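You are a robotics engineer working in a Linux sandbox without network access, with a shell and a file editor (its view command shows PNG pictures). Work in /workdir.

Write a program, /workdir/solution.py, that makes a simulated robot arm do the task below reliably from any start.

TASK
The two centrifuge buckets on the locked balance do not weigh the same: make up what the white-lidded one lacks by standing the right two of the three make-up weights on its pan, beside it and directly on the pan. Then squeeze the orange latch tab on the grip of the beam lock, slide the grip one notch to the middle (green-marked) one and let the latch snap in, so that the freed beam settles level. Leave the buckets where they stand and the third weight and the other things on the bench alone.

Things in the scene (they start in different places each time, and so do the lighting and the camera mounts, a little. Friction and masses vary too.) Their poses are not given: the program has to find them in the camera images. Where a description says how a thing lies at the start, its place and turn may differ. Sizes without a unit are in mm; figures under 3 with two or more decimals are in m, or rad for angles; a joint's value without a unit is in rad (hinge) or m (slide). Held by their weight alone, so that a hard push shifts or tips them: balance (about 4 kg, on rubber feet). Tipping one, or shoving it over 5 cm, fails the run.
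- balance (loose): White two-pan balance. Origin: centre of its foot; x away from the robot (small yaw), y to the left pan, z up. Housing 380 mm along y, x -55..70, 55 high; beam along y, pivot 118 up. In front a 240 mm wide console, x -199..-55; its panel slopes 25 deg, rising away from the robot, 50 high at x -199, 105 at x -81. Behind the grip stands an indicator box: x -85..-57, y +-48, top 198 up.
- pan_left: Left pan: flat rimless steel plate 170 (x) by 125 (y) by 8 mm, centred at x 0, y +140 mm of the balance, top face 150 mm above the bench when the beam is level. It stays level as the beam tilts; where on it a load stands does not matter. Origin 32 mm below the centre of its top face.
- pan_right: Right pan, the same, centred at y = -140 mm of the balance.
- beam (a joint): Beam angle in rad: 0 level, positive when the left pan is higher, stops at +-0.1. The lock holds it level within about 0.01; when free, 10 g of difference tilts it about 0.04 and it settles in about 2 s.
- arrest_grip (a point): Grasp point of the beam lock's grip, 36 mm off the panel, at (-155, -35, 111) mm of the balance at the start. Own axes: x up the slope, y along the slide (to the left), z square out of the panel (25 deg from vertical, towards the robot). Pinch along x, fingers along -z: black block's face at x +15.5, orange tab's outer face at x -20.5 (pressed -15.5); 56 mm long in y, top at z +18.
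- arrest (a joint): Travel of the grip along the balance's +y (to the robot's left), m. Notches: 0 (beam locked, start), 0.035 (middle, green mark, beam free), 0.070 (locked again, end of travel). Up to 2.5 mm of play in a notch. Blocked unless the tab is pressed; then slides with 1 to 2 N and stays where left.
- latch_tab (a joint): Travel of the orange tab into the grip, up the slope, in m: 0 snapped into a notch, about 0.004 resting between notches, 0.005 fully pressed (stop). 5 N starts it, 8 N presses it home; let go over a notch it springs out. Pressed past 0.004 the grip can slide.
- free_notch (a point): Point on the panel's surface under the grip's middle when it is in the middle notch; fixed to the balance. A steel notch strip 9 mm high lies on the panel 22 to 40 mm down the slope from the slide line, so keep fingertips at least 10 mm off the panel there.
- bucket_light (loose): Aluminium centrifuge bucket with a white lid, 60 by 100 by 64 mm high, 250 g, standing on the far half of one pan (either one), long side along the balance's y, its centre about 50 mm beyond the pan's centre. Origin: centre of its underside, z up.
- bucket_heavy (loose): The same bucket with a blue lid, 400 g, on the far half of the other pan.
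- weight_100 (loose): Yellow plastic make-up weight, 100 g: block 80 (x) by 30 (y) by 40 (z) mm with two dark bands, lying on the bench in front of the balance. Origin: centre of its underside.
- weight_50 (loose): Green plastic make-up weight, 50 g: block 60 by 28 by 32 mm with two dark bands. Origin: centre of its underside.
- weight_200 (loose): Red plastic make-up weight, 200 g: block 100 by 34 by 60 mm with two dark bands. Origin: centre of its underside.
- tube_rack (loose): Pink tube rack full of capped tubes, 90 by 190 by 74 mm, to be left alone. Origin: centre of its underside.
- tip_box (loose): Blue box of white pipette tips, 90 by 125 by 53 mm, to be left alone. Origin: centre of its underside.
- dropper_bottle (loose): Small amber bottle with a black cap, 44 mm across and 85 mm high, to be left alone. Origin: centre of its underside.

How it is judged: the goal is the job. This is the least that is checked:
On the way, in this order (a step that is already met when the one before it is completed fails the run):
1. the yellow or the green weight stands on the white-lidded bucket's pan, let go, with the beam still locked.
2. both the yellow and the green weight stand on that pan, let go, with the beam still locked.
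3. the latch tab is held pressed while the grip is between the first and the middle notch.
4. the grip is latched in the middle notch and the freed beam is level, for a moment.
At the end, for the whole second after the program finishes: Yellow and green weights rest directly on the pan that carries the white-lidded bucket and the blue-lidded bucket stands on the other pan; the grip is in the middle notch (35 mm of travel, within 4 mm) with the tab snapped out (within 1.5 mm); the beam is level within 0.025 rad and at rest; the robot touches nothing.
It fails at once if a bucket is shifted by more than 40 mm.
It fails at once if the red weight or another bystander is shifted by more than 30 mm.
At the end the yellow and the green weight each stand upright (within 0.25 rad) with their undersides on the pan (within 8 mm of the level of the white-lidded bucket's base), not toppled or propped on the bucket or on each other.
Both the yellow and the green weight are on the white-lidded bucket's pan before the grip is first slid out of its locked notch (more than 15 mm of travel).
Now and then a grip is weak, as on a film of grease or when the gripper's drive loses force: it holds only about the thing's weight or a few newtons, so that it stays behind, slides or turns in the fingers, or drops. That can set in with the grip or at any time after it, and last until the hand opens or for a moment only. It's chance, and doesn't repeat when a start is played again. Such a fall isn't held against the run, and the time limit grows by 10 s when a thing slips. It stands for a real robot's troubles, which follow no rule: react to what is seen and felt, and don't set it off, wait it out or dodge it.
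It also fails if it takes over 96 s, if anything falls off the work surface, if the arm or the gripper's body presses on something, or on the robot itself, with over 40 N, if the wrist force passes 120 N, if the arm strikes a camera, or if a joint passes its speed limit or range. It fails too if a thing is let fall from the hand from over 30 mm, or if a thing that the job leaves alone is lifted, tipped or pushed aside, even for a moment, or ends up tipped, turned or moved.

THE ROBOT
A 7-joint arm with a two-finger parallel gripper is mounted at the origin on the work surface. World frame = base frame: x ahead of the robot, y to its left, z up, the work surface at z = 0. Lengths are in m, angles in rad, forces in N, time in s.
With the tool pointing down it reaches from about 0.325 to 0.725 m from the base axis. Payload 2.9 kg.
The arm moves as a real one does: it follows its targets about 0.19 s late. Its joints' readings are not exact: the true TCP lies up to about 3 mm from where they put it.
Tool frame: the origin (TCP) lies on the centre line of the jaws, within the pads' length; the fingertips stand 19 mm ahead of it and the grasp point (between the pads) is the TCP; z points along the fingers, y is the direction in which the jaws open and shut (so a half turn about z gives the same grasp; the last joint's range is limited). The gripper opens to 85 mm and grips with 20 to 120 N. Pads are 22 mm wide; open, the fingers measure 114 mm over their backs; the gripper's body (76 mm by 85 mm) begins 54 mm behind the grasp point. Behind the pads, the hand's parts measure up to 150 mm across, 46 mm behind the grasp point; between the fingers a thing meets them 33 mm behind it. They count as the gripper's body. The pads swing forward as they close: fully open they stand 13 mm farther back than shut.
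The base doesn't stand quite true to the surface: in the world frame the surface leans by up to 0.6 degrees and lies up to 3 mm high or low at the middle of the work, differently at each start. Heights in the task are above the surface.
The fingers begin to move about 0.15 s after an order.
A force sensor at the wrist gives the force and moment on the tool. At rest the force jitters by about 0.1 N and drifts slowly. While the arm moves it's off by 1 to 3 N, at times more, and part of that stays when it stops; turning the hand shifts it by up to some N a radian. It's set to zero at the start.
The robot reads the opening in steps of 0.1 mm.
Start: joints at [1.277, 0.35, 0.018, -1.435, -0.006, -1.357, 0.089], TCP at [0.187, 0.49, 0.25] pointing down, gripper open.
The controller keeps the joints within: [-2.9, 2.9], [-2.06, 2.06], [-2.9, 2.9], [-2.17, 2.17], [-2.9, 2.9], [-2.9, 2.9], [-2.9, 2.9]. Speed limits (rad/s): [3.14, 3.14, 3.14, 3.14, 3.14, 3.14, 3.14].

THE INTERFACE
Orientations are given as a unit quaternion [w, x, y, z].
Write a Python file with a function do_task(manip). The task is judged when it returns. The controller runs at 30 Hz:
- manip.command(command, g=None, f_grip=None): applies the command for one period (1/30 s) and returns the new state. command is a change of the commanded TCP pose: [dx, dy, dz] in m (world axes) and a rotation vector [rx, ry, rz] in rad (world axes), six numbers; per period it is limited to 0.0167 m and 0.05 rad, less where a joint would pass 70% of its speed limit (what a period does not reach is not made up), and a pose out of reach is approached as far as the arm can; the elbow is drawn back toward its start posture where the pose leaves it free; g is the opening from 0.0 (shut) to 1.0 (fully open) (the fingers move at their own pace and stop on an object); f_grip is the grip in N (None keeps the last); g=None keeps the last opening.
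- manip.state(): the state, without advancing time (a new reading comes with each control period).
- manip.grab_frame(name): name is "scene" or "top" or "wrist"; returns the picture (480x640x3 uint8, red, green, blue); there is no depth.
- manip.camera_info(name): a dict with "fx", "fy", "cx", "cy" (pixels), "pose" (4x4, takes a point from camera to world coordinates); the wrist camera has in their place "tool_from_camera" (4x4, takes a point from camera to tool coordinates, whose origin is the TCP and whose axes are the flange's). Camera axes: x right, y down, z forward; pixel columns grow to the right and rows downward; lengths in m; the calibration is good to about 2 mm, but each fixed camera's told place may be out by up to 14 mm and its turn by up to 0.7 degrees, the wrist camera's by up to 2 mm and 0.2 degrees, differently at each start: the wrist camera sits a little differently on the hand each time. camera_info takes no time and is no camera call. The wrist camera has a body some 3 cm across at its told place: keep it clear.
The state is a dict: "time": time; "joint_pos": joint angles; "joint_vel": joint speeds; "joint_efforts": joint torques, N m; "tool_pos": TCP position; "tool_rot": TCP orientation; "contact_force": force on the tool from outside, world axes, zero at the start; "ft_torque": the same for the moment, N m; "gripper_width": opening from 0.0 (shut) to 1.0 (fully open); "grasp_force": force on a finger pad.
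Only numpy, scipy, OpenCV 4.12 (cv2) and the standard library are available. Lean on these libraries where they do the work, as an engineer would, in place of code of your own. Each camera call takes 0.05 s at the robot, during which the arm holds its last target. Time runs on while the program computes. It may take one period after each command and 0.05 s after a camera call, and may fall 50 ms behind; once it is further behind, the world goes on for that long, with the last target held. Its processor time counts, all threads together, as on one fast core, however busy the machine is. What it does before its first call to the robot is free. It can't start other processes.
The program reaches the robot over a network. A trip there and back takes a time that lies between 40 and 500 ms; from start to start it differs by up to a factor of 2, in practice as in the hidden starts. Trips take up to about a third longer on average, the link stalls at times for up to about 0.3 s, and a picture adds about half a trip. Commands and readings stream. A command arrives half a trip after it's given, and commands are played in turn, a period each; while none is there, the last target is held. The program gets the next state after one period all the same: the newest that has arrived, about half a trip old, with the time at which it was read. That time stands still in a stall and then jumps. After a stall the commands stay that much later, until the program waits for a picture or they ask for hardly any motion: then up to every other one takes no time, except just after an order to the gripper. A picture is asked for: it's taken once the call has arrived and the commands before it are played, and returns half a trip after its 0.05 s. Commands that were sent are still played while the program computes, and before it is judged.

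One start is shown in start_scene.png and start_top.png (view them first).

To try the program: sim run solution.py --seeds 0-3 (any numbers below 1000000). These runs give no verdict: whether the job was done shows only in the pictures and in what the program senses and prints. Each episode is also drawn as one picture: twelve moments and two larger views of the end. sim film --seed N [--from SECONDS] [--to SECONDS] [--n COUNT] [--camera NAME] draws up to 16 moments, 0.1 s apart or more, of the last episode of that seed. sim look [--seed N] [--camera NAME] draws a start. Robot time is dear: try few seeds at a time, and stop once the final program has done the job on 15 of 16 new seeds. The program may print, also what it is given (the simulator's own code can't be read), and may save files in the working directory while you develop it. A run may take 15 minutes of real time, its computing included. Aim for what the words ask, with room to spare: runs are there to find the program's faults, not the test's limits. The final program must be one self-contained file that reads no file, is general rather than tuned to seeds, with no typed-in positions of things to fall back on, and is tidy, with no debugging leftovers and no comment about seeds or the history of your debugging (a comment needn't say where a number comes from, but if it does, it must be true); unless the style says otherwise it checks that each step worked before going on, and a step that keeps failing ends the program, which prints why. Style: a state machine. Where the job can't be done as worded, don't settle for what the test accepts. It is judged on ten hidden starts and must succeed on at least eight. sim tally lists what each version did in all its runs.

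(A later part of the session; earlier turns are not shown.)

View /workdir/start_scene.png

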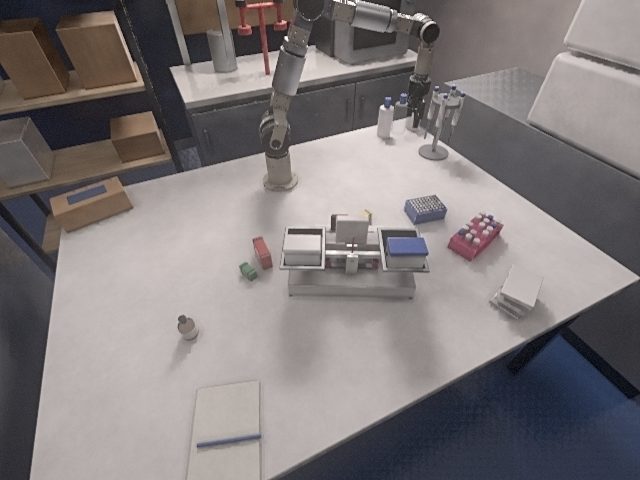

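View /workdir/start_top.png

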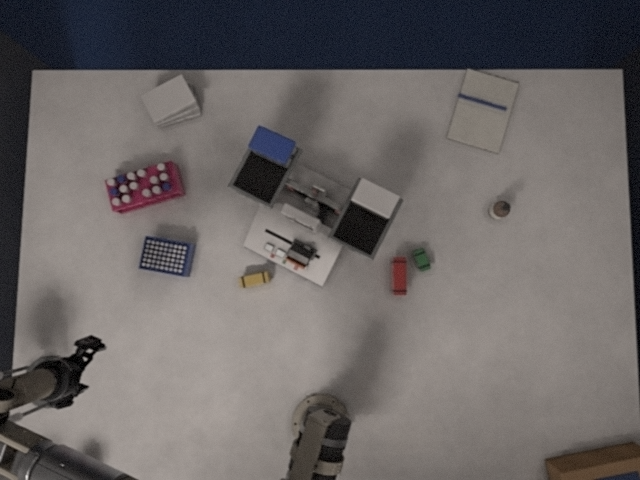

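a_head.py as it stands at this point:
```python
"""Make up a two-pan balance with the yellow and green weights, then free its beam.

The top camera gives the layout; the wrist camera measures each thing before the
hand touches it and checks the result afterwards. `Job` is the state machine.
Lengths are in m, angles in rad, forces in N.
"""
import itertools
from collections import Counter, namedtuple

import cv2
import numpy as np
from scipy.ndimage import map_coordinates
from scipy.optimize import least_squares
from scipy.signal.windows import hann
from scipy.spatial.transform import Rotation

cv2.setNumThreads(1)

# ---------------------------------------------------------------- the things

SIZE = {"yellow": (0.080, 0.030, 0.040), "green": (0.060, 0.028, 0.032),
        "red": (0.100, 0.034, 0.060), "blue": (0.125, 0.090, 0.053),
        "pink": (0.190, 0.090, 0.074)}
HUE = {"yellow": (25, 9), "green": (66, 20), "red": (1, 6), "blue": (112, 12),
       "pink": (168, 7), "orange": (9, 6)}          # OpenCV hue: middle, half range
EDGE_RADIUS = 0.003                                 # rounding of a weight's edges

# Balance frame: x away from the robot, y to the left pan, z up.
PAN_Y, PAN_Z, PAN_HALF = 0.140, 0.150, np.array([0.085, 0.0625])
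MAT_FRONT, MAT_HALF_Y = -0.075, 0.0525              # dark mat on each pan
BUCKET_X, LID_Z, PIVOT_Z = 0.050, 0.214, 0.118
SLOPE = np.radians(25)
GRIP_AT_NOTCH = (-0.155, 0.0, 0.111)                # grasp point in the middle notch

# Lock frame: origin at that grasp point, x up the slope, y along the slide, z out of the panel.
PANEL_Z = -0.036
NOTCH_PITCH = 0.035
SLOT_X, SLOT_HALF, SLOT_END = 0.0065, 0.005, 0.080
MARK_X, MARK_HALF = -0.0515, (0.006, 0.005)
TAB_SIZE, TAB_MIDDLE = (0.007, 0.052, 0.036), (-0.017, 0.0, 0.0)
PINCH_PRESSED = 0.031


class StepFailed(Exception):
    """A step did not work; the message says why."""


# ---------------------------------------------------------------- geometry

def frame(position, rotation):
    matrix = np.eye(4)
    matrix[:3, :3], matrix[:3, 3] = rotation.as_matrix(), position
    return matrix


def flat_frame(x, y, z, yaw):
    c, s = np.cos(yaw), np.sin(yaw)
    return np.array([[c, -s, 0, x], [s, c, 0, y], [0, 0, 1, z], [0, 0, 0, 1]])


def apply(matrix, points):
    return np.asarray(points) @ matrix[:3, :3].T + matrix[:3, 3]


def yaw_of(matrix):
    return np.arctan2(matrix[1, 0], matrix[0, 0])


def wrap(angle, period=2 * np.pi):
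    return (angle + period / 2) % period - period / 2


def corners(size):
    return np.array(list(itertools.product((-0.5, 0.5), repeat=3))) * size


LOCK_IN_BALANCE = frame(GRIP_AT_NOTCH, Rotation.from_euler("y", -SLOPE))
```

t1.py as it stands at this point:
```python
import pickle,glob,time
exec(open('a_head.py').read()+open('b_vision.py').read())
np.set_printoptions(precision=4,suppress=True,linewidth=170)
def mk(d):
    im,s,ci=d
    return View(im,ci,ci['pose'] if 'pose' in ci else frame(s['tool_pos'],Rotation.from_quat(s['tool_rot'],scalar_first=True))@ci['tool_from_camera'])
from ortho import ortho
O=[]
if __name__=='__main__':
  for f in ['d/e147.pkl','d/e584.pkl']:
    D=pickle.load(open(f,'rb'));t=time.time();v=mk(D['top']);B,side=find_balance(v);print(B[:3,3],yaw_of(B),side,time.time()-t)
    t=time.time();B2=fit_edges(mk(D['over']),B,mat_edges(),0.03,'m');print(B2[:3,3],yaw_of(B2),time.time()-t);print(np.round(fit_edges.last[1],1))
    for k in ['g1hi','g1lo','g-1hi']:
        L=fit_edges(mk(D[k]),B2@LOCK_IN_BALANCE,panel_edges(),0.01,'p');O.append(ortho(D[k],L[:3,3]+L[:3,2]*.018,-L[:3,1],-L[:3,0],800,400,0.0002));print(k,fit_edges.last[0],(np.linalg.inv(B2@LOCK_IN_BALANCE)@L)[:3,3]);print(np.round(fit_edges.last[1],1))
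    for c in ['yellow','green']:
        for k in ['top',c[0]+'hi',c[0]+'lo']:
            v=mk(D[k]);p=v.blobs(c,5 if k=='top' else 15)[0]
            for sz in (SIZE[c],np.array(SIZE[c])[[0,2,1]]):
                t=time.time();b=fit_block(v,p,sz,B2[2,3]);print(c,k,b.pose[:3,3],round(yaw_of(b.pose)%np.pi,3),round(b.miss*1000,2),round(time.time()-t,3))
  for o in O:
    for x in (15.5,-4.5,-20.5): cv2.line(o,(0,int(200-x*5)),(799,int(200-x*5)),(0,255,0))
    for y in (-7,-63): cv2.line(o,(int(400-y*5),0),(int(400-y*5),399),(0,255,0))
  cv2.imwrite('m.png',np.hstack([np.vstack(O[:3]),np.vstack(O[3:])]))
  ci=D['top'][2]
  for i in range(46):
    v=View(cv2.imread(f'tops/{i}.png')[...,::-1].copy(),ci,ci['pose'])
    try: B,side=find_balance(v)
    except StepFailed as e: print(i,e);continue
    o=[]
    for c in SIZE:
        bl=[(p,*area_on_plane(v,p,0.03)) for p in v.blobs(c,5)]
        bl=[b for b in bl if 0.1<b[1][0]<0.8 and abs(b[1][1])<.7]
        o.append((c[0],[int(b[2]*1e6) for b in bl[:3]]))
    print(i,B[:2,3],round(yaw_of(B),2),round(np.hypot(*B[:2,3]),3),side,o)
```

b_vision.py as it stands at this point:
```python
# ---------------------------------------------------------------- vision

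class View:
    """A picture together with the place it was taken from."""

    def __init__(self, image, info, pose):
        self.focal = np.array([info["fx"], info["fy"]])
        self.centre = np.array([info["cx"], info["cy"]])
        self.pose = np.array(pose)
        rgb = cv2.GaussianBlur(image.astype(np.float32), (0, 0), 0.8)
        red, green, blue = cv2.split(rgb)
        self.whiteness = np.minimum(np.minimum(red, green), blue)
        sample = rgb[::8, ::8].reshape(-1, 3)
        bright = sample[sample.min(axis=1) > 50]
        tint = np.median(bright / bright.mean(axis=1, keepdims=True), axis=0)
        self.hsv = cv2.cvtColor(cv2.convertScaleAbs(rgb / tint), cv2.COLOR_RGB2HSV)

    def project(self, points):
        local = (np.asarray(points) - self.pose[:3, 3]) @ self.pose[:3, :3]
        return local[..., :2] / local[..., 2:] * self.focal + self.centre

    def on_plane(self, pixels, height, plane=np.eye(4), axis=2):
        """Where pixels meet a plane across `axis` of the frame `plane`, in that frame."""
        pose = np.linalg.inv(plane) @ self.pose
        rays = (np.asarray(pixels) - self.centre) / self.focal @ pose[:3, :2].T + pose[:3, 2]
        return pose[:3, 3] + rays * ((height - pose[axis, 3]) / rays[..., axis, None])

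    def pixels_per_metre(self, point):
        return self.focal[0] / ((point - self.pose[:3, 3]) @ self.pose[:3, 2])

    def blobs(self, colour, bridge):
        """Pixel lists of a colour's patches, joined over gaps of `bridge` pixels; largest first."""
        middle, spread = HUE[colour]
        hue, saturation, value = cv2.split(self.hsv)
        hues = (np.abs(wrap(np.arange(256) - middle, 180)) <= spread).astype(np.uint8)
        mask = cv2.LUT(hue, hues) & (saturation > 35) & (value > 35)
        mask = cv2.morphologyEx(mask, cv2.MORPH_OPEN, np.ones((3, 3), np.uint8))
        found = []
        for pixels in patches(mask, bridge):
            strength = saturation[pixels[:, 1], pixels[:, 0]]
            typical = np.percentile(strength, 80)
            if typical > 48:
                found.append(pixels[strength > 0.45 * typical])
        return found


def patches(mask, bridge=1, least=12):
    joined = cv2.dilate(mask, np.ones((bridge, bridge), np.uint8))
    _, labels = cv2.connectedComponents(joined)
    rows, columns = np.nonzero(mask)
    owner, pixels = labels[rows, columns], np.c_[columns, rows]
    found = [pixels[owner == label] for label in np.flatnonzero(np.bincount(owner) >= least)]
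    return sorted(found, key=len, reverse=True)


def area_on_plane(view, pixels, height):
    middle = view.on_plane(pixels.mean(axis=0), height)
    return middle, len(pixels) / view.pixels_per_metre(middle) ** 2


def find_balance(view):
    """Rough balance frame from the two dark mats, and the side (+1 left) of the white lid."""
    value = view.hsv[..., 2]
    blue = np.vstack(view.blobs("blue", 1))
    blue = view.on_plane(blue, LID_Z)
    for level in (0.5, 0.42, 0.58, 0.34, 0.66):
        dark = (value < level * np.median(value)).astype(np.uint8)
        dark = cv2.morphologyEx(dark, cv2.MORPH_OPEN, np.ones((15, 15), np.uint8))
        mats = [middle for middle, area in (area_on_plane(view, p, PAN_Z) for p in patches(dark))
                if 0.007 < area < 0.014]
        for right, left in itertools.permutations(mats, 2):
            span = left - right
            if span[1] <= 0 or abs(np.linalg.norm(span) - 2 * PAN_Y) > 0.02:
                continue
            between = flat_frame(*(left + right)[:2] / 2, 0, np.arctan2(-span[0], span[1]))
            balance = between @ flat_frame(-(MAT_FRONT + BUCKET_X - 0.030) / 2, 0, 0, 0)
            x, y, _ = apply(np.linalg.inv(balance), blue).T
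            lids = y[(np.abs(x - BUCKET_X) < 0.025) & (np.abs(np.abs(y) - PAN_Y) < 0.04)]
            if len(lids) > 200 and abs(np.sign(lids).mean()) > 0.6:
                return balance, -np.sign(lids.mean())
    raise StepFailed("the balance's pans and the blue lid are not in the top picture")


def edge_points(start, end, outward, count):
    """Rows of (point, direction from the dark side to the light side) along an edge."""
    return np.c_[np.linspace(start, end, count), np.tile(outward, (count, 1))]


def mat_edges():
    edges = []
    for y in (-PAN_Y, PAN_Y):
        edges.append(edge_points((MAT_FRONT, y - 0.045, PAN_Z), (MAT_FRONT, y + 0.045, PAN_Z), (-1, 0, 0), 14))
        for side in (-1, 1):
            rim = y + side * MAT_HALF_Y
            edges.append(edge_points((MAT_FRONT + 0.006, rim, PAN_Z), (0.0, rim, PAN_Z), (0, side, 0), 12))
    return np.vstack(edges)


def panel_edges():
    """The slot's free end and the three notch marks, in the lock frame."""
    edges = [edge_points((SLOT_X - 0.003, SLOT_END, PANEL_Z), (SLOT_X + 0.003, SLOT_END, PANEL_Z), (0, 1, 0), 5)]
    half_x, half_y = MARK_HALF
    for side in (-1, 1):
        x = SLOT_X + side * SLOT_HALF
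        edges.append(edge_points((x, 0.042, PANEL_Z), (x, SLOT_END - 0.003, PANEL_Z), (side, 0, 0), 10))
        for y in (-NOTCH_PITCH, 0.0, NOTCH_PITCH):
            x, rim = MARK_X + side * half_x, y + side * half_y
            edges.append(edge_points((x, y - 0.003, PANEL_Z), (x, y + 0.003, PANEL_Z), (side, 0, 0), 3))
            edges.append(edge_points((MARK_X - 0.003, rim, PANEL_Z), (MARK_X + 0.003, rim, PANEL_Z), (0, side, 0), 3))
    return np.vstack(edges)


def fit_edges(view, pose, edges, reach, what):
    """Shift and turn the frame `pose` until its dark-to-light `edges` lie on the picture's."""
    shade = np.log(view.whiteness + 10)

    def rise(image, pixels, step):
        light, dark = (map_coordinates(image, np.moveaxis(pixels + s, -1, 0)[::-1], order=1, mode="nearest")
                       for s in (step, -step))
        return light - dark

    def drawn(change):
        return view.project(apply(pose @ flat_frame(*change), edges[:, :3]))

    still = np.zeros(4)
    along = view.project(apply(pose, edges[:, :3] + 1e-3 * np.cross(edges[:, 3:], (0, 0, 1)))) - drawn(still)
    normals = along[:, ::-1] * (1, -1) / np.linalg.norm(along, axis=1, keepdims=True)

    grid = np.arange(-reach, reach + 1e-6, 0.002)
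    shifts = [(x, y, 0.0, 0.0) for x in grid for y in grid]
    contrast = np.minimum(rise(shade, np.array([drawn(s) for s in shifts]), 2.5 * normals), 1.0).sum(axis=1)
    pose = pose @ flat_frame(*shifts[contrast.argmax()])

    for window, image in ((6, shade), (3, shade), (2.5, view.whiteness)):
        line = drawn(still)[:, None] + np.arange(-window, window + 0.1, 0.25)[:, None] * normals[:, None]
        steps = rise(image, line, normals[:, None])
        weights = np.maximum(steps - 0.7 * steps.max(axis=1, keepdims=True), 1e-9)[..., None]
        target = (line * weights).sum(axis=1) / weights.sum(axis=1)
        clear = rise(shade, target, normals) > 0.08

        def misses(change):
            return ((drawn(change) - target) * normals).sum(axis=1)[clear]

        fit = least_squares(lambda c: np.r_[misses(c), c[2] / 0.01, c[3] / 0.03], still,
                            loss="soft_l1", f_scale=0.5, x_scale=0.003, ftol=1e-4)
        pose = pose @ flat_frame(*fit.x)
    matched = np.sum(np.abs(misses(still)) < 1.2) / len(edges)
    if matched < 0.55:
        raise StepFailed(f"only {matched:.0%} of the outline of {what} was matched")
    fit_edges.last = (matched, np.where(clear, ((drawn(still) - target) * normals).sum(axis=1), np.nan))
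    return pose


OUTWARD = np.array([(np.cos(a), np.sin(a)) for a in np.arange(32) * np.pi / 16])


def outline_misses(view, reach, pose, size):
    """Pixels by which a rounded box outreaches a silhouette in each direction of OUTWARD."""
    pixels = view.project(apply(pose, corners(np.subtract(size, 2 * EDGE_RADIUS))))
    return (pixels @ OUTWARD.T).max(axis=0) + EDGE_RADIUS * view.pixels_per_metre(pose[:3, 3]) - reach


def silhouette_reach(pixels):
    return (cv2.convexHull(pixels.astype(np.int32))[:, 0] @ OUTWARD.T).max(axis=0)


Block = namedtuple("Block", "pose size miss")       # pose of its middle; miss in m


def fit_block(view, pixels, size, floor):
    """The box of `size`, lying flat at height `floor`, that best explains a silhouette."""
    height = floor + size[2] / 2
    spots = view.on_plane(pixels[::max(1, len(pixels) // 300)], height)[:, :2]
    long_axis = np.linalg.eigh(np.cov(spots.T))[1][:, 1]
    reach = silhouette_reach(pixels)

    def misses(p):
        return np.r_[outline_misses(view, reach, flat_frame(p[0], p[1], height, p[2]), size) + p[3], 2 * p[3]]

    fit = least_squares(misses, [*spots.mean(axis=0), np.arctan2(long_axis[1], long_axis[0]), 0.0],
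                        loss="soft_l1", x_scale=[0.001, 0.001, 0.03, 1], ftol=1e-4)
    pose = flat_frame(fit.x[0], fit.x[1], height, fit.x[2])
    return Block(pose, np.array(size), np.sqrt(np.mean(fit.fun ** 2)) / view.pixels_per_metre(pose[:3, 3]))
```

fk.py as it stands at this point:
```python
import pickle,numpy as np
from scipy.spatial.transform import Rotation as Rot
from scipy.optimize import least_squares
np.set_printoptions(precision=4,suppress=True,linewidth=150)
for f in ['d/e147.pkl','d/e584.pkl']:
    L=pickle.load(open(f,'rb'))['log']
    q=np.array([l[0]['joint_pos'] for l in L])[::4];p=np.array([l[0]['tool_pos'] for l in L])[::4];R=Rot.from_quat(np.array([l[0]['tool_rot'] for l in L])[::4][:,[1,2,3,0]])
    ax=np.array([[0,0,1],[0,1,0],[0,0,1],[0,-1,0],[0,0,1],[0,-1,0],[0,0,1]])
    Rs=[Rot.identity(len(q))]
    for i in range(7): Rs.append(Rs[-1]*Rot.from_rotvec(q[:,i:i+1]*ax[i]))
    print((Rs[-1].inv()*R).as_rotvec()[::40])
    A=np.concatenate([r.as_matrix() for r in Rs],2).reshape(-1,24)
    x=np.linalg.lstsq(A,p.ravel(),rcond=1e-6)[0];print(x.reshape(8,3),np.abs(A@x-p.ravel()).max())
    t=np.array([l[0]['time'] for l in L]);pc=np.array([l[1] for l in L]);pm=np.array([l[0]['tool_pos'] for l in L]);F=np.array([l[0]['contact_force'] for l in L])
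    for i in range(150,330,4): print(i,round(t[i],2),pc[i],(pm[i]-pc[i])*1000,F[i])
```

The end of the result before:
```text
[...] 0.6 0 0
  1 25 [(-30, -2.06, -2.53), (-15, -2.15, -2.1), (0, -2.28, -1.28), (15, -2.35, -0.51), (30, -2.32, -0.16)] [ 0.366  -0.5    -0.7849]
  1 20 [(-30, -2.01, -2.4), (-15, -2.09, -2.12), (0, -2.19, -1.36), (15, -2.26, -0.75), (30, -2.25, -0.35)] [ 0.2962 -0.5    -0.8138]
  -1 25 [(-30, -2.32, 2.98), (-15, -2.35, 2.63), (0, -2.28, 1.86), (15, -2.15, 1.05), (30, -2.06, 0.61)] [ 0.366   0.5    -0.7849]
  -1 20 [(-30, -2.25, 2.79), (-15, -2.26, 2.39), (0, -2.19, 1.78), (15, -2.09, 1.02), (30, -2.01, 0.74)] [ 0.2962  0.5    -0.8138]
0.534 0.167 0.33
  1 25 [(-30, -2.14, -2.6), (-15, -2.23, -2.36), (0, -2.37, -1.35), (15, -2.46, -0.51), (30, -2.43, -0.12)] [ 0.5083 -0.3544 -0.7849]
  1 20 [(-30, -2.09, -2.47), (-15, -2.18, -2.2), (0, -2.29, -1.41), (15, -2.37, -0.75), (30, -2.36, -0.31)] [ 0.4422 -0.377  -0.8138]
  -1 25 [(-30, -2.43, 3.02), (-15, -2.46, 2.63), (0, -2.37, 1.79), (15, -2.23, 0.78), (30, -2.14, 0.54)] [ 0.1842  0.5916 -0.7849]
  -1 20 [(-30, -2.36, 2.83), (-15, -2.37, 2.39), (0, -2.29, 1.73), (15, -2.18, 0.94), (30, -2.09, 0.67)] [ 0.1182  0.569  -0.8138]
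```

```bash
cd /workdir; python3 - <<'E'
s=open('a_head.py').read()
s=s.replace("TAB_SIZE, TAB_MIDDLE = (0.007, 0.052, 0.036), (-0.017, 0.0, 0.0)\n","TAB_FACE, TAB_TOP, TAB_HALF_Y = -0.0205, 0.016, 0.027\n")
s=s.replace('''

class StepFailed''','''
# ---------------------------------------------------------------- the robot

RATE = 30
FULL_OPENING = 0.085
GRIP_FORCE = 30.0
BUMP_FORCE = 22.0                                   # a move is given up at this force
GRASP_HEIGHT = 0.027                                # TCP above a weight's underside
TRAVEL_Z, CARRY_Z = 0.27, 0.245                     # TCP heights that clear the balance
SPARE_OPENING = 0.022
TURN_LIMIT = 2.6                                    # hand's yaw either side of straight outward
ELBOW_LIMIT = 2.12

# Joint axes and link offsets, fitted to the arm's own joint and pose readings.
AXES = np.array([(0, 0, 1), (0, 1, 0), (0, 0, 1), (0, -1, 0), (0, 0, 1), (0, -1, 0), (0, 0, 1)], float)
LINKS = np.array([(0, 0, 0.2278), (0, 0.0656, 0), (0, 0, 0.4238), (0, -0.057, 0),
                  (0, 0, 0.3854), (0, -0.0526, 0), (0, 0, 0.2938)])


class StepFailed''')
open('a_head.py','w').write(s)
s=open('b_vision.py').read()
s=s.replace("    fit_edges.last = (matched, np.where(clear, ((drawn(still) - target) * normals).sum(axis=1), np.nan))\n","")
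s+='''
def fit_held(view, colour, hand, guess):
    """A held weight's (forward, deeper, turn) in the hand, from the part the fingers leave in sight."""
    blobs = view.blobs(colour, 31)
    if not blobs:
        raise StepFailed(f"the {colour} weight is not seen in the hand")
    reach = silhouette_reach(blobs[0])
    in_sight = OUTWARD[:, 1] < 0.25

    def misses(change):
        pose = hand @ held_frame(guess + change)
        return np.r_[outline_misses(view, reach, pose, SIZE[colour])[in_sight], change / (0.02, 0.02, 0.3)]

    return guess + least_squares(misses, np.zeros(3), loss="soft_l1", x_scale=[0.003, 0.003, 0.1], ftol=1e-4).x


def held_frame(hold):
    return frame((hold[0], 0, hold[1]), Rotation.from_euler("y", hold[2]))


def find_tab(view, lock):
    """The grip's place along the slide and how far its tab is pressed in."""
    for pixels in view.blobs("orange", 3):
        spots = view.on_plane(pixels, TAB_TOP, lock)
        spots = spots[(spots[:, 0] > -0.030) & (spots[:, 0] < 0.005) & (np.abs(spots[:, 1]) < 0.09)]
        if len(spots) > 200:
            place = np.percentile(spots[:, 1], 0.3) + TAB_HALF_Y
            middle = spots[np.abs(spots[:, 1] - place) < 0.018]
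            return place, np.percentile(middle[:, 0], 1) - TAB_FACE
    raise StepFailed("the orange tab is not seen")


def find_beam_angle(view, balance):
    """The beam's tilt, from the upper part of its red pointer."""
    for pixels in view.blobs("red", 3):
        _, y, z = view.on_plane(pixels, 0.0, balance, axis=0).T
        on_pointer = (np.abs(y) < 0.02) & (z > 0.19) & (z < 0.27)
        if on_pointer.sum() > 30 and on_pointer.mean() > 0.5:
            return np.arctan2(-y[on_pointer].mean(), z[on_pointer].mean() - PIVOT_Z)
    raise StepFailed("the beam's pointer is not seen")

'''
open('b_vision.py','w').write(s)
E
cat > c_arm.py <<'E'

# ---------------------------------------------------------------- the arm
# A hand pose is (x, y, z, yaw, roll, lean). With roll and lean at zero the fingers point
# down and the camera lies towards `yaw`. Lean turns the hand about the jaws' axis.

POINT_DOWN = Rotation.from_euler("x", np.pi)


def hand_pose(position, yaw, roll=0.0, lean=0.0):
    outward = np.arctan2(position[1], position[0])
    return np.array([*position, outward + wrap(yaw - outward), roll, lean])


def hand_rotation(pose):
    return Rotation.from_euler("ZXY", pose[3:]) * POINT_DOWN


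def hand_frame(pose):
    return frame(pose[:3], hand_rotation(pose))


def hand_turn(pose):
    return pose[3] - np.arctan2(pose[1], pose[0])


def shifted(pose, offset):
    return pose + np.r_[offset, 0, 0, 0]


def at_height(pose, z):
    return np.r_[pose[:2], z, pose[3:]]


def joints_for(pose):
    """Joint angles for a hand pose, with the elbow kept upright."""
    goal = hand_frame(pose)
    joints = np.array([np.arctan2(pose[1], pose[0]), 0.35, 0, -1.6, 0, -1.2, -hand_turn(pose)])
    free = [0, 1, 3, 4, 5, 6]
    for _ in range(12):
        rotation, tip, axes, pivots = np.eye(3), np.zeros(3), [], []
        for axis, link, angle in zip(AXES, LINKS, joints):
            axes.append(rotation @ axis)
            pivots.append(tip)
            rotation = rotation @ cv2.Rodrigues(axis * angle)[0]
            tip = tip + rotation @ link
        jacobian = np.c_[np.cross(axes, tip - np.array(pivots)), axes].T
        turn = cv2.Rodrigues(goal[:3, :3] @ (rotation * (-1, -1, 1)).T)[0].ravel()
        step = np.linalg.lstsq(jacobian[:, free], np.r_[goal[:3, 3] - tip, turn])[0]
        joints[free] += step * 0.5 / max(0.5, np.abs(step).max())
    return joints


class Arm:
    """Smooth, force-watched moves over the streaming link."""

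    def __init__(self, manip):
        self.manip = manip
        self.state = manip.state()
        self.target = hand_pose(self.state["tool_pos"], yaw_of(self.frame))
        self.target = self.pose
        self.opening = FULL_OPENING

    @property
    def time(self):
        return self.state["time"]

    @property
    def force(self):
        return np.array(self.state["contact_force"])

    @property
    def width(self):
        return self.state["gripper_width"] * FULL_OPENING

    @property
    def frame(self):
        return frame(self.state["tool_pos"], Rotation.from_quat(self.state["tool_rot"], scalar_first=True))

    @property
    def pose(self):
        yaw, roll, lean = (Rotation.from_matrix(self.frame[:3, :3]) * POINT_DOWN.inv()).as_euler("ZXY")
        return np.array([*self.state["tool_pos"], self.target[3] + wrap(yaw - self.target[3]), roll, lean])

    def step(self, pose):
        turn = (hand_rotation(pose) * hand_rotation(self.target).inv()).as_rotvec()
        self.state = self.manip.command(np.r_[pose[:3] - self.target[:3], turn],
                                        g=self.opening / FULL_OPENING, f_grip=GRIP_FORCE)
        self.target = np.array(pose)

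    def mean_force(self, periods=4):
        forces = []
        for _ in range(periods):
            self.step(self.target)
            forces.append(self.force)
        return np.mean(forces, axis=0)

    def move(self, *waypoints, speed=0.33, watch=None, limit=BUMP_FORCE, rezero=True):
        """Glide through `waypoints` and come to rest; `watch` is called every period."""
        path = [self.target]
        for start, end in zip((self.target, *waypoints), waypoints):
            turn = max(np.linalg.norm(end[3:] - start[3:]), 0.75 * abs(hand_turn(end) - hand_turn(start)))
            seconds = max(np.linalg.norm(end[:3] - start[:3]) / speed, turn / 1.15)
            path.extend(np.linspace(start, end, int(seconds * RATE) + 2)[1:])
        window = hann(21)[1:-1]
        padded = np.pad(path, ((len(window) - 1,) * 2, (0, 0)), mode="edge")
        path = np.array([np.convolve(column, window / window.sum(), "valid") for column in padded.T]).T

        unloaded, sent = self.force, []

        def follow(pose):
            self.step(pose)
            sent.append(pose)
            if np.linalg.norm(self.force - unloaded) > limit:
                for earlier in sent[:-21:-1]:
                    self.step(earlier)
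                self.settle()
                raise StepFailed("the hand met something")
            if watch:
                watch()

        for pose in path:
            follow(pose)
        self.settle(follow)
        if rezero:
            self.target = self.pose

    def settle(self, hold=None):
        """Hold the target until fresh readings show the arm at rest near it."""
        start, seen = self.time, []
        for _ in range(2 * RATE):
            (hold or self.step)(self.target)
            position = np.array(self.state["tool_pos"])
            seen.append((self.time, position))
            earlier = [p for t, p in seen if t <= self.time - 0.12]
            if (self.time > start + 0.3 and earlier and np.linalg.norm(position - earlier[-1]) < 0.0005
                    and np.linalg.norm(position - self.target[:3]) < 0.012):
                return

    def set_jaws(self, opening):
        """Order an opening and wait until the fingers stand still; return their width."""
        self.opening = opening
        start, seen = self.time, []
        for _ in range(3 * RATE):
            self.step(self.target)
            seen.append((self.time, self.width))
            earlier = [w for t, w in seen if t <= self.time - 0.15]
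            there = abs(self.width - opening) < 0.001
            stopped = self.time > start + 0.6 and earlier and abs(self.width - earlier[-1]) < 0.00025
            if there or (stopped and opening < self.width):
                break
        return self.width

    def touch_down(self, depth, watch):
        """Creep down until something bears the hand's load; return whether it did."""
        unloaded = self.mean_force()[2]
        for pose in np.linspace(self.target, shifted(self.target, (0, 0, -depth)), int(depth / 0.009 * RATE)):
            self.step(pose)
            watch()
            if self.force[2] - unloaded > 3.0:
                self.step(at_height(self.target, self.pose[2]))
                return True
        return False

    def look(self, camera="wrist"):
        image = self.manip.grab_frame(camera)
        self.state = self.manip.state()
        info = self.manip.camera_info(camera)
        return View(image, info, self.frame @ info["tool_from_camera"] if camera == "wrist" else info["pose"])


# ---------------------------------------------------------------- clearance

def balance_blocks(balance):
    """Boxes that enclose the balance and its buckets."""
    spans = [(-0.055, 0.070, -0.190, 0.190, 0.055), (-0.199, -0.150, -0.120, 0.120, 0.073),
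             (-0.150, -0.055, -0.120, 0.120, 0.105), (-0.185, -0.130, -0.065, 0.065, 0.135),
             (-0.085, -0.057, -0.048, 0.048, 0.198), (-0.030, 0.030, -0.020, 0.020, 0.240)]
    for y in (-PAN_Y, PAN_Y):
        spans.append((-PAN_HALF[0], PAN_HALF[0], y - PAN_HALF[1], y + PAN_HALF[1], PAN_Z))
        spans.append((BUCKET_X - 0.033, BUCKET_X + 0.033, y - 0.055, y + 0.055, LID_Z))
    return [Block(balance @ flat_frame((x0 + x1) / 2, (y0 + y1) / 2, top / 2, 0), np.array([x1 - x0, y1 - y0, top]), 0)
            for x0, x1, y0, y1, top in spans]


def hand_points(opening):
    """Points on the outside of the hand, its camera and the wrist, in the tool frame."""
    half = opening / 2
    layers = [(0.011, half + 0.009, 0.018), (0.013, half + 0.015, -0.012), (0.019, half + 0.033, -0.032),
              (0.019, max(half + 0.033, 0.069), -0.072), (0.038, 0.030, -0.054)]
    points = [(x, y, z) for reach_x, reach_y, z in layers
              for x in (-reach_x, 0, reach_x) for y in (-reach_y, reach_y)]
    points += [(0.045 * x, 0.045 * y, z) for x, y in OUTWARD[::2] for z in (-0.10, -0.16, -0.22)]
    return np.vstack([points, corners(0.036) + (0.080, 0.017, -0.124)])


def clearance(pose, opening, obstacles):
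    """Least gap between the hand and the obstacles; these stand on the bench, so it is least at the bottom."""
    points = apply(hand_frame(pose), hand_points(opening))
    gaps = []
    for block in obstacles:
        beyond = np.abs(apply(np.linalg.inv(block.pose), points)) - block.size / 2
        gaps.append((np.linalg.norm(np.maximum(beyond, 0), axis=1) + np.minimum(beyond.max(axis=1), 0)).min())
    return min(gaps)

E
cat > d_job.py <<'E'

# ---------------------------------------------------------------- the job

WEIGHTS = ("yellow", "green")
MOST_FAILURES = 4                                   # of one step, for one weight


class Job:
    """The state machine. Each state is a method that returns the next state, or None when done."""

    def __init__(self, manip):
        self.arm = Arm(manip)
        self.balance = None         # balance frame in the world
        self.side = None            # +1 if the white lid is on the left pan, else -1
        self.top_error = None       # what the top camera's told place lacks
        self.things = {}            # Block last seen, by colour
        self.placed = []            # weights seen standing on the pan
        self.colour = None          # weight being dealt with
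        self.hold = None            # how it sits in the hand
        self.lock = None            # lock frame in the world
        self.grip_y = None          # the grip's place in that frame
        self.fallback = {
            self.survey: self.survey, self.measure_balance: self.measure_balance,
            self.inspect_weight: self.search_weight, self.search_weight: self.search_weight,
            self.grasp_weight: self.let_go, self.test_hold: self.put_back,
            self.carry_weight: self.check_hand, self.set_down_weight: self.check_hand,
            self.inspect_lock: self.inspect_lock, self.pinch_grip: self.release_grip,
            self.slide_grip: self.release_grip, self.check_beam: self.check_beam}

    def run(self):
        state, failures = self.survey, Counter()
        while state:
            name = state.__name__
            print(f"{self.arm.time:5.1f} s  {name} {self.colour or ''}")
            try:
                state = state()
            except StepFailed as reason:
                failures[name, self.colour] += 1
                print(f"{self.arm.time:5.1f} s  {name} failed: {reason}")
                if state not in self.fallback or failures[name, self.colour] >= MOST_FAILURES:
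                    print(f"Job NOT done: {reason}.")
                    return
                state = self.fallback[state]
        print(f"{self.arm.time:5.1f} s  Job done.")

    # ------------------------------------------------ helpers

    def at_balance(self, *point):
        return apply(self.balance, point)

    def in_balance(self, point):
        return apply(np.linalg.inv(self.balance), point)

    def travel(self, pose, *further):
        """Go to `pose` over the top of everything."""
        here = self.arm.target
        height = self.balance[2, 3] + TRAVEL_Z
        if np.linalg.norm((pose - here)[:2]) < 0.03 and np.abs(pose - here)[3:].max() < 0.3:
            self.arm.move(pose, *further)
        else:
            self.arm.move(at_height(here, max(here[2], height)), at_height(pose, max(pose[2], height)), pose, *further)

    def from_top(self, view, colour):
        """Block of `colour` as the top camera sees it, or None."""
        size = SIZE[colour]
        for pixels in view.blobs(colour, 5):
            middle, area = area_on_plane(view, pixels, size[2] / 2)
            lid = view.on_plane(pixels.mean(axis=0), LID_Z)
            is_lid = colour == "blue" and np.linalg.norm(lid - self.at_balance(BUCKET_X, -self.side * PAN_Y, LID_Z)) < 0.04
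            if 0.25 < area / (size[0] * size[1]) < 3 and middle[0] > 0 and np.hypot(*middle[:2]) < 0.85 and not is_lid:
                return fit_block(view, pixels, size, self.balance[2, 3])
        return None

    def from_wrist(self, view, colour):
        """The weight as the wrist camera sees it: on the bench or a pan, and on which face."""
        length, width, height = SIZE[colour]
        for pixels in view.blobs(colour, 17):
            if area_on_plane(view, pixels, 0.02)[1] < 0.0005:
                break
            fits = [fit_block(view, pixels, size, self.balance[2, 3] + floor) for floor in (0.0, PAN_Z)
                    for size in ((length, width, height), (length, height, width), (height, width, length))]
            return min(fits, key=lambda fit: fit.miss * view.pixels_per_metre(fit.pose[:3, 3]))
        raise StepFailed(f"the {colour} weight is not in the wrist picture")

    def obstacles(self):
        return balance_blocks(self.balance) + [block for colour, block in self.things.items() if colour != self.colour]

    def plan_grasp(self):
        """The grasp across the weight with most room, nearest its middle and needing least turning."""
        block, obstacles = self.things[self.colour], self.obstacles()
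        opening = block.size[1] + SPARE_OPENING
        options = []
        for flip, along in itertools.product((0, np.pi), (0, -0.008, 0.008, -0.016, 0.016)):
            point = apply(block.pose, (along, 0, GRASP_HEIGHT - block.size[2] / 2))
            pose = hand_pose(point, yaw_of(block.pose) + flip)
            if abs(hand_turn(pose)) < TURN_LIMIT:
                room = clearance(pose, opening, obstacles)
                cost = -min(room, 0.012) + 0.3 * abs(along) + 0.0005 * abs(pose[3] - self.arm.target[3])
                options.append((cost, room, pose))
        _, room, pose = min(options, key=lambda option: option[0])
        return pose, opening, room

    def stands_on_pan(self, block):
        base = self.in_balance(apply(block.pose, corners(block.size)[::2]))
        middle = base.mean(axis=0) - (0, self.side * PAN_Y, PAN_Z)
        return abs(middle[2]) < 0.01 and np.all(np.abs(middle[:2]) < PAN_HALF - 0.012) and middle[0] < BUCKET_X - 0.03

    def pan_spot(self):
        """Where the weight in hand is to stand, in the balance frame: beside the other one if that is there."""
        offset = -self.side * 0.029
        if self.placed:
            other = self.in_balance(self.things[self.placed[0]].pose[:3, 3])[1] - self.side * PAN_Y
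            offset = -np.sign(other) * np.clip(0.060 - abs(other), 0.029, 0.046)
        return np.array([-0.038, self.side * PAN_Y + offset, PAN_Z])

    def holding(self):
        return self.arm.opening == 0 and abs(self.arm.width - self.things[self.colour].size[1]) < 0.004

    def watch_hold(self):
        if not self.holding():
            raise StepFailed(f"the {self.colour} weight slipped out of the hand")
        block = self.things[self.colour]
        below = self.arm.pose
        self.things[self.colour] = block._replace(pose=flat_frame(*below[:2], block.pose[2, 3], below[3]))

    # ------------------------------------------------ finding things

    def survey(self):
        self.top_view = self.arm.look("top")
        self.balance, self.side = find_balance(self.top_view)
        return self.measure_balance

    def measure_balance(self):
        rough = self.balance
        self.arm.move(hand_pose(self.at_balance(-0.09, 0, 0.35), yaw_of(rough)))
        self.balance = fit_edges(self.arm.look(), rough, mat_edges(), 0.03, "the pans")
        self.top_error = self.balance[:3, 3] - rough[:3, 3]
        self.top_view.pose[:3, 3] += self.top_error
        seen = {colour: self.from_top(self.top_view, colour) for colour in SIZE}
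        self.things = {colour: block for colour, block in seen.items() if block}
        return self.choose_weight

    def choose_weight(self):
        left = [colour for colour in WEIGHTS if colour not in self.placed]
        self.colour = left[0] if left else None
        if not left:
            return self.inspect_lock
        return self.inspect_weight if self.colour in self.things else self.search_weight

    def search_weight(self):
        """Swing the arm out of the top camera's way and look for the weight there."""
        aside = -1 if self.arm.target[1] < 0 else 1
        self.travel(hand_pose((0.2, aside * 0.38, 0.33), aside * 1.1))
        view = self.arm.look("top")
        view.pose[:3, 3] += self.top_error
        block = self.from_top(view, self.colour)
        if not block:
            raise StepFailed(f"the {self.colour} weight is nowhere to be seen")
        self.things[self.colour] = block
        return self.inspect_weight

    def inspect_weight(self):
        """Look at the weight from above and decide what it needs."""
        for _ in range(3):
            pose, self.arm.opening, _ = self.plan_grasp()
            self.travel(at_height(pose, self.balance[2, 3] + TRAVEL_Z))
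            block = self.things[self.colour] = self.from_wrist(self.arm.look(), self.colour)
            print("   seen", self.in_balance(block.pose[:3, 3]).round(4), block.size, round(block.miss, 4))  #DBG
            if block.miss < 0.0025 and np.linalg.norm(block.pose[:2, 3] - pose[:2]) < 0.05:
                break
        else:
            raise StepFailed(f"the {self.colour} weight does not lie flat on the bench or a pan")
        if self.stands_on_pan(block) and self.released_on_pan:
            self.placed.append(self.colour)
            self.released_on_pan = False
            return self.choose_weight
        return self.grasp_weight

    released_on_pan = False

    # ------------------------------------------------ moving a weight

    def grasp_weight(self):
        arm = self.arm
        pose, arm.opening, room = self.plan_grasp()
        print("   room", round(room, 4), "turn", round(hand_turn(pose), 2))  #DBG
        if room < 0:
            raise StepFailed(f"there is no room for the hand around the {self.colour} weight")
        self.travel(shifted(pose, (0, 0, 0.07)))
        block = self.things[self.colour] = self.from_wrist(arm.look(), self.colour)
        print("   seen", self.in_balance(block.pose[:3, 3]).round(4), block.size, round(block.miss, 4))  #DBG
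        closer, _, _ = self.plan_grasp()
        if block.miss > 0.0025 or np.linalg.norm(closer[:3] - pose[:3]) > 0.02:
            raise StepFailed(f"the {self.colour} weight looks different from close by")
        pose = np.r_[closer[:3], pose[3] + wrap(closer[3] - pose[3], np.pi), closer[4:]]
        arm.move(shifted(pose, (0, 0, 0.04)), pose, speed=0.12, limit=12)
        width = arm.set_jaws(0)
        print("   width", width, arm.state["grasp_force"], arm.force.round(1))  #DBG
        if abs(width - SIZE[self.colour][1]) > 0.002:
            raise StepFailed(f"the jaws closed to {width * 1000:.1f} mm on the {self.colour} weight")
        self.grasp = arm.target
        x, _, z = apply(np.linalg.inv(arm.frame), block.pose[:3, 3])
        self.hold = np.array([x, z, 0.0])
        return self.test_hold

    def test_hold(self):
        """Lift a little and see that the weight came along."""
        arm = self.arm
        self.first_sight = fit_held(arm.look(), self.colour, arm.frame, self.hold)
        print("   hold", self.hold.round(4), self.first_sight.round(4))  #DBG
        arm.move(shifted(arm.target, (0, 0, 0.02)), speed=0.1, watch=self.watch_hold)
        slip = self.slip()
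        if np.hypot(*slip[:2]) > 0.004 or abs(slip[2]) > 0.12:
            raise StepFailed(f"the {self.colour} weight slid in the fingers")
        return self.carry_weight

    def slip(self):
        slip = fit_held(self.arm.look(), self.colour, self.arm.frame, self.first_sight) - self.first_sight
        print("   slip", slip.round(4), self.arm.state["grasp_force"])  #DBG
        return slip

    def put_back(self):
        if self.holding():
            self.arm.move(self.grasp, speed=0.05, limit=80)
        return self.let_go

    def let_go(self):
        self.arm.set_jaws(self.things[self.colour].size[1] + SPARE_OPENING)
        return self.inspect_weight

    def check_hand(self):
        return self.carry_weight if self.holding() else self.let_go

    def carry_weight(self):
        """Lift, go round the front of the console if the pan is on its other side, and stop over the pan."""
        arm, spot = self.arm, self.pan_spot()
        start = at_height(arm.target, self.balance[2, 3] + CARRY_Z)
        end = hand_pose(self.at_balance(*spot[:2], CARRY_Z - 0.02), yaw_of(self.balance))
        x, y, _ = self.in_balance(start[:3])
        route = [(-0.13, self.side * 0.165)]
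        if y * self.side < 0.15 and (x < -0.12 or y * self.side < 0):
            route = [(-0.245, self.side * lane) for lane in (-0.15, 0.15) if lane > y * self.side] + route
        points = np.array([start[:3], *(self.at_balance(*point, CARRY_Z) for point in route)])
        gone = np.cumsum(np.r_[0, np.linalg.norm(np.diff(points, axis=0), axis=1)])
        waypoints = [np.r_[point, start[3:] + (end - start)[3:] * part] for point, part in zip(points, gone / gone[-1])]
        arm.move(*waypoints, end, speed=0.28, watch=self.watch_hold)
        return self.set_down_weight

    def set_down_weight(self):
        arm, size = self.arm, SIZE[self.colour]
        hold = self.hold + self.slip()
        lean = np.clip(hold[2], -0.3, 0.3) if abs(hold[2]) > 0.06 else 0.0
        pose = hand_pose(self.at_balance(*self.pan_spot()), yaw_of(self.balance), lean=lean)
        body = hand_rotation(pose).apply(apply(held_frame(hold), corners(size)))
        pose = shifted(pose, -np.r_[body.mean(axis=0)[:2], body[:, 2].min()])
        arm.move(shifted(pose, (0, 0, 0.03)), shifted(pose, (0, 0, 0.008)), speed=0.1, watch=self.watch_hold)
        touched = arm.touch_down(0.018, self.watch_hold)
        print("   touch", touched, round(arm.pose[2] - pose[2], 4), arm.force.round(1))  #DBG
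        arm.set_jaws(size[1] + 0.014)
        self.released_on_pan = True
        arm.move(at_height(arm.target, self.balance[2, 3] + TRAVEL_Z), speed=0.2)
        return self.inspect_weight

    # ------------------------------------------------ freeing the beam

    def lock_view(self):
        self.arm.opening = 0.058
        self.travel(hand_pose(self.at_balance(-0.185, -0.035, 0.235), yaw_of(self.balance) + np.pi / 2, roll=-0.22))
        view = self.arm.look()
        self.lock = fit_edges(view, self.balance @ LOCK_IN_BALANCE, panel_edges(), 0.012, "the lock's panel")
        return view

    def inspect_lock(self):
        self.grip_y, pressed = find_tab(self.lock_view(), self.lock)
        print("   lock", (np.linalg.inv(self.balance @ LOCK_IN_BALANCE) @ self.lock)[:3, 3].round(4), round(self.grip_y, 4), round(pressed, 4))  #DBG
        if abs(self.grip_y) < 0.0035 and pressed < 0.002:
            return self.check_beam
        return self.pinch_grip

    def pinch_poses(self, hand, lean, y):
        """The hand pinching the grip at `y`, and standing off from there."""
        point = apply(self.lock, (0, y + hand * 0.016 * np.sin(lean), 0.003))
        pose = hand_pose(point, yaw_of(self.balance) + hand * np.pi / 2, -hand * SLOPE, lean)
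        return pose, shifted(pose, -0.06 * hand_frame(pose)[:3, 2])

    def plan_pinch(self):
        """The least lean about the jaws' axis that keeps the elbow and the last joint off their limits."""
        options = []
        for lean, hand in itertools.product((0.0, 0.2, 0.4, 0.6), (1, -1)):
            joints = np.array([joints_for(pose) for y in (self.grip_y, 0) for pose in self.pinch_poses(hand, lean, y)])
            excess = max(np.abs(joints[:, 3]).max() - ELBOW_LIMIT, np.abs(joints[:, 6]).max() - TURN_LIMIT)
            options.append((excess, hand, lean))
            if excess < 0:
                break
        print("   pinch", min(options))  #DBG
        return min(options)[1:]

    def pinch_grip(self):
        arm = self.arm
        pose, stand_off = self.pinch_poses(*self.plan_pinch(), self.grip_y)
        arm.move(at_height(stand_off, stand_off[2] + 0.04), stand_off)
        arm.move(pose, speed=0.08, limit=12)
        unloaded, up_slope = arm.mean_force(), self.lock[:3, 0]
        arm.set_jaws(0)
        for _ in range(RATE):
            push = (arm.force - unloaded) @ up_slope
            print("   push", round(push, 1), round(arm.width, 4), round(arm.state["grasp_force"], 1))  #DBG
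            if abs(push) < 2:
                break
            arm.step(shifted(arm.target, up_slope * np.clip(push * 1.5e-5, -2e-4, 2e-4)))
        self.watch_pinch()
        return self.slide_grip

    def watch_pinch(self):
        if abs(self.arm.width - PINCH_PRESSED) > 0.002:
            raise StepFailed(f"the tab is not held pressed (jaws at {self.arm.width * 1000:.1f} mm)")

    def slide_grip(self):
        arm, along = self.arm, self.lock[:3, 1]
        start = arm.pose[:3]
        arm.move(shifted(arm.target, -self.grip_y * along), speed=0.035, watch=self.watch_pinch, limit=15, rezero=False)
        print("   slid", (arm.pose[:3] - start) @ self.lock[:3, :3], arm.force.round(1), arm.width)  #DBG
        return self.release_grip

    def release_grip(self):
        arm = self.arm
        arm.set_jaws(0.056)
        away = shifted(arm.target, -0.06 * arm.frame[:3, 2])
        arm.move(away, shifted(away, (0, 0, 0.04)), speed=0.2)
        return self.inspect_lock

    def check_beam(self):
        """Watch the pointer until it stands still at the middle."""
        angles = []
        for _ in range(8):
            balance = self.lock @ np.linalg.inv(LOCK_IN_BALANCE)
            angles.append(find_beam_angle(self.arm.look(), balance))
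            print("   beam", round(angles[-1], 4))  #DBG
            if len(angles) >= 3 and np.ptp(angles[-3:]) < 0.004:
                break
            self.arm.mean_force(6)
        else:
            raise StepFailed("the beam does not come to rest")
        if abs(angles[-1]) > 0.025:
            raise StepFailed(f"the freed beam stands at {angles[-1]:.3f} rad")
        return None


def do_task(manip):
    Job(manip).run()
E
cat > e_rec.py <<'E'

_do = do_task
def do_task(manip):
    import pickle, traceback
    class M:
        log=[]; pics=[]
        def command(s,*a,**k):
            st=manip.command(*a,**k); s.log.append((st,a,k)); return st
        def state(s): return manip.state()
        def camera_info(s,n): return manip.camera_info(n)
        def grab_frame(s,n):
            im=manip.grab_frame(n); s.pics.append((im,manip.state(),manip.camera_info(n))); return im
    m=M(); tag=int(abs(manip.camera_info('top')['fx'])*1000)
    try: _do(m)
    finally:
        pickle.dump((m.log,m.pics),open(f'd/r{tag}.pkl','wb')); print('saved',tag)
E
cat > build.sh <<'E'
cat a_head.py b_vision.py c_arm.py d_job.py > full.py; cat full.py e_rec.py > dev.py; grep -v '#DBG' full.py > solution.py
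E
cat > show.py <<'E'
import pickle,cv2,numpy as np,sys
L,P=pickle.load(open(f'd/r{sys.argv[1]}.pkl','rb'))
if len(sys.argv)>2: P=[p for p in P if float(sys.argv[2])<=p[1]['time']<=float(sys.argv[3])]
I=[cv2.resize(cv2.putText(p[0][...,::-1].copy(),'%.1f'%p[1]['time'],(5,30),0,1,(0,255,255),2),(480,360),interpolation=cv2.INTER_AREA) for p in P][:20]
while len(I)%4: I.append(I[0]*0)
cv2.imwrite('m.png',np.vstack([np.hstack(I[i:i+4]) for i in range(0,len(I),4)]))
E
sh build.sh; cat > t3.py <<'E'
import pickle,time
exec(open('full.py').read())
D=pickle.load(open('d/e584.pkl','rb'));ci=D['top'][2]
class M:
    def state(s): return D['top'][1]
for i in range(46):
    v=View(cv2.imread(f'tops/{i}.png')[...,::-1].copy(),ci,ci['pose']);j=Job(M());j.balance,j.side=find_balance(v)
    j.things={c:j.from_top(v,c) for c in SIZE};o=[]
    t=time.time()
    for c in WEIGHTS:
        j.colour=c;p,op,room=j.plan_grasp();b=j.things[c];o.append((c,round(room*1000),round(np.linalg.norm((p[:3]-b.pose[:3,3])[:2])*1000),round(hand_turn(p),1),round(np.hypot(*p[:2]),2)))
    j.lock=j.balance@LOCK_IN_BALANCE;j.grip_y=-.035;j.plan_pinch();print(i,str(o).replace('np.float64',''),round(time.time()-t,2))
E
python3 t3.py | paste - - | sed 's/np.float64//g'
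```

```text
   pinch ((-0.11203873954373966), 1, 0.4)	0 [('yellow', 14, 0, (1.4), (0.42)), ('green', -1, 0, (0.9), (0.51))] 0.32
   pinch ((0.07234466356170088), -1, 0.6)	1 [('yellow', 63, 0, (1.4), (0.52)), ('green', 19, 0, (2.4), (0.54))] 0.49
   pinch ((-0.05768117501192105), -1, 0.4)	2 [('yellow', 51, 0, (1.0), (0.45)), ('green', 60, 0, (1.7), (0.44))] 0.33
   pinch ((-0.054524751841906305), 1, 0.0)	3 [('yellow', 42, 0, (2.0), (0.54)), ('green', 50, 0, (2.4), (0.46))] 0.08
   pinch ((-0.0009312942052264184), 1, 0.4)	4 [('yellow', -24, 0, (0.1), (0.52)), ('green', 0, 0, (-0.5), (0.52))] 0.25
   pinch ((-0.021651132822583463), -1, 0.4)	5 [('yellow', 56, 0, (-1.0), (0.55)), ('green', 71, 0, (2.2), (0.53))] 0.29
   pinch ((-0.02203398407377133), -1, 0.2)	6 [('yellow', 55, 0, (1.5), (0.49)), ('green', 24, 0, (2.4), (0.42))] 0.17
   pinch ((-0.038204023543955135), -1, 0.4)	7 [('yellow', 42, 0, (2.0), (0.49)), ('green', 44, 0, (-1.1), (0.56))] 0.25
   pinch ((-0.09268534384962113), -1, 0.2)	8 [('yellow', 87, 0, (-0.0), (0.44)), ('green', 31, 0, (1.7), (0.56))] 0.18
   pinch ((-0.09156839807140305), -1, 0.4)	9 [('yellow', 12, 0, (1.0), (0.46)), ('green', 45, 0, (0.4), (0.47))] 0.25
   pinch ((-0.011143152865717099), -1, 0.2)	10 [('yellow', 52, 0, (1.7), (0.5)), ('green', 137, 0, (1.9), (0.65))] 0.17
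   pinch ((-0.07119143263425531), 1, 0.6)	11 [('yellow', 14, 0, (0.9), (0.61)), ('green', 85, 0, (-0.4), (0.46))] 0.27
Traceback (most recent call last):
  File "/workdir/t3.py", line 11, in <module>
    j.colour=c;p,op,room=j.plan_grasp();b=j.things[c];o.append((c,round(room*1000),round(np.linalg.norm((p[:3]-b.pose[:3,3])[:2])*1000),round(hand_turn(p),1),round(np.hypot(*p[:2]),2)))
                         ~~~~~~~~~~~~^^
  File "<string>", line 620, in plan_grasp
  File "<string>", line 520, in clearance
AttributeError: 'NoneType' object has no attribute 'pose'
```

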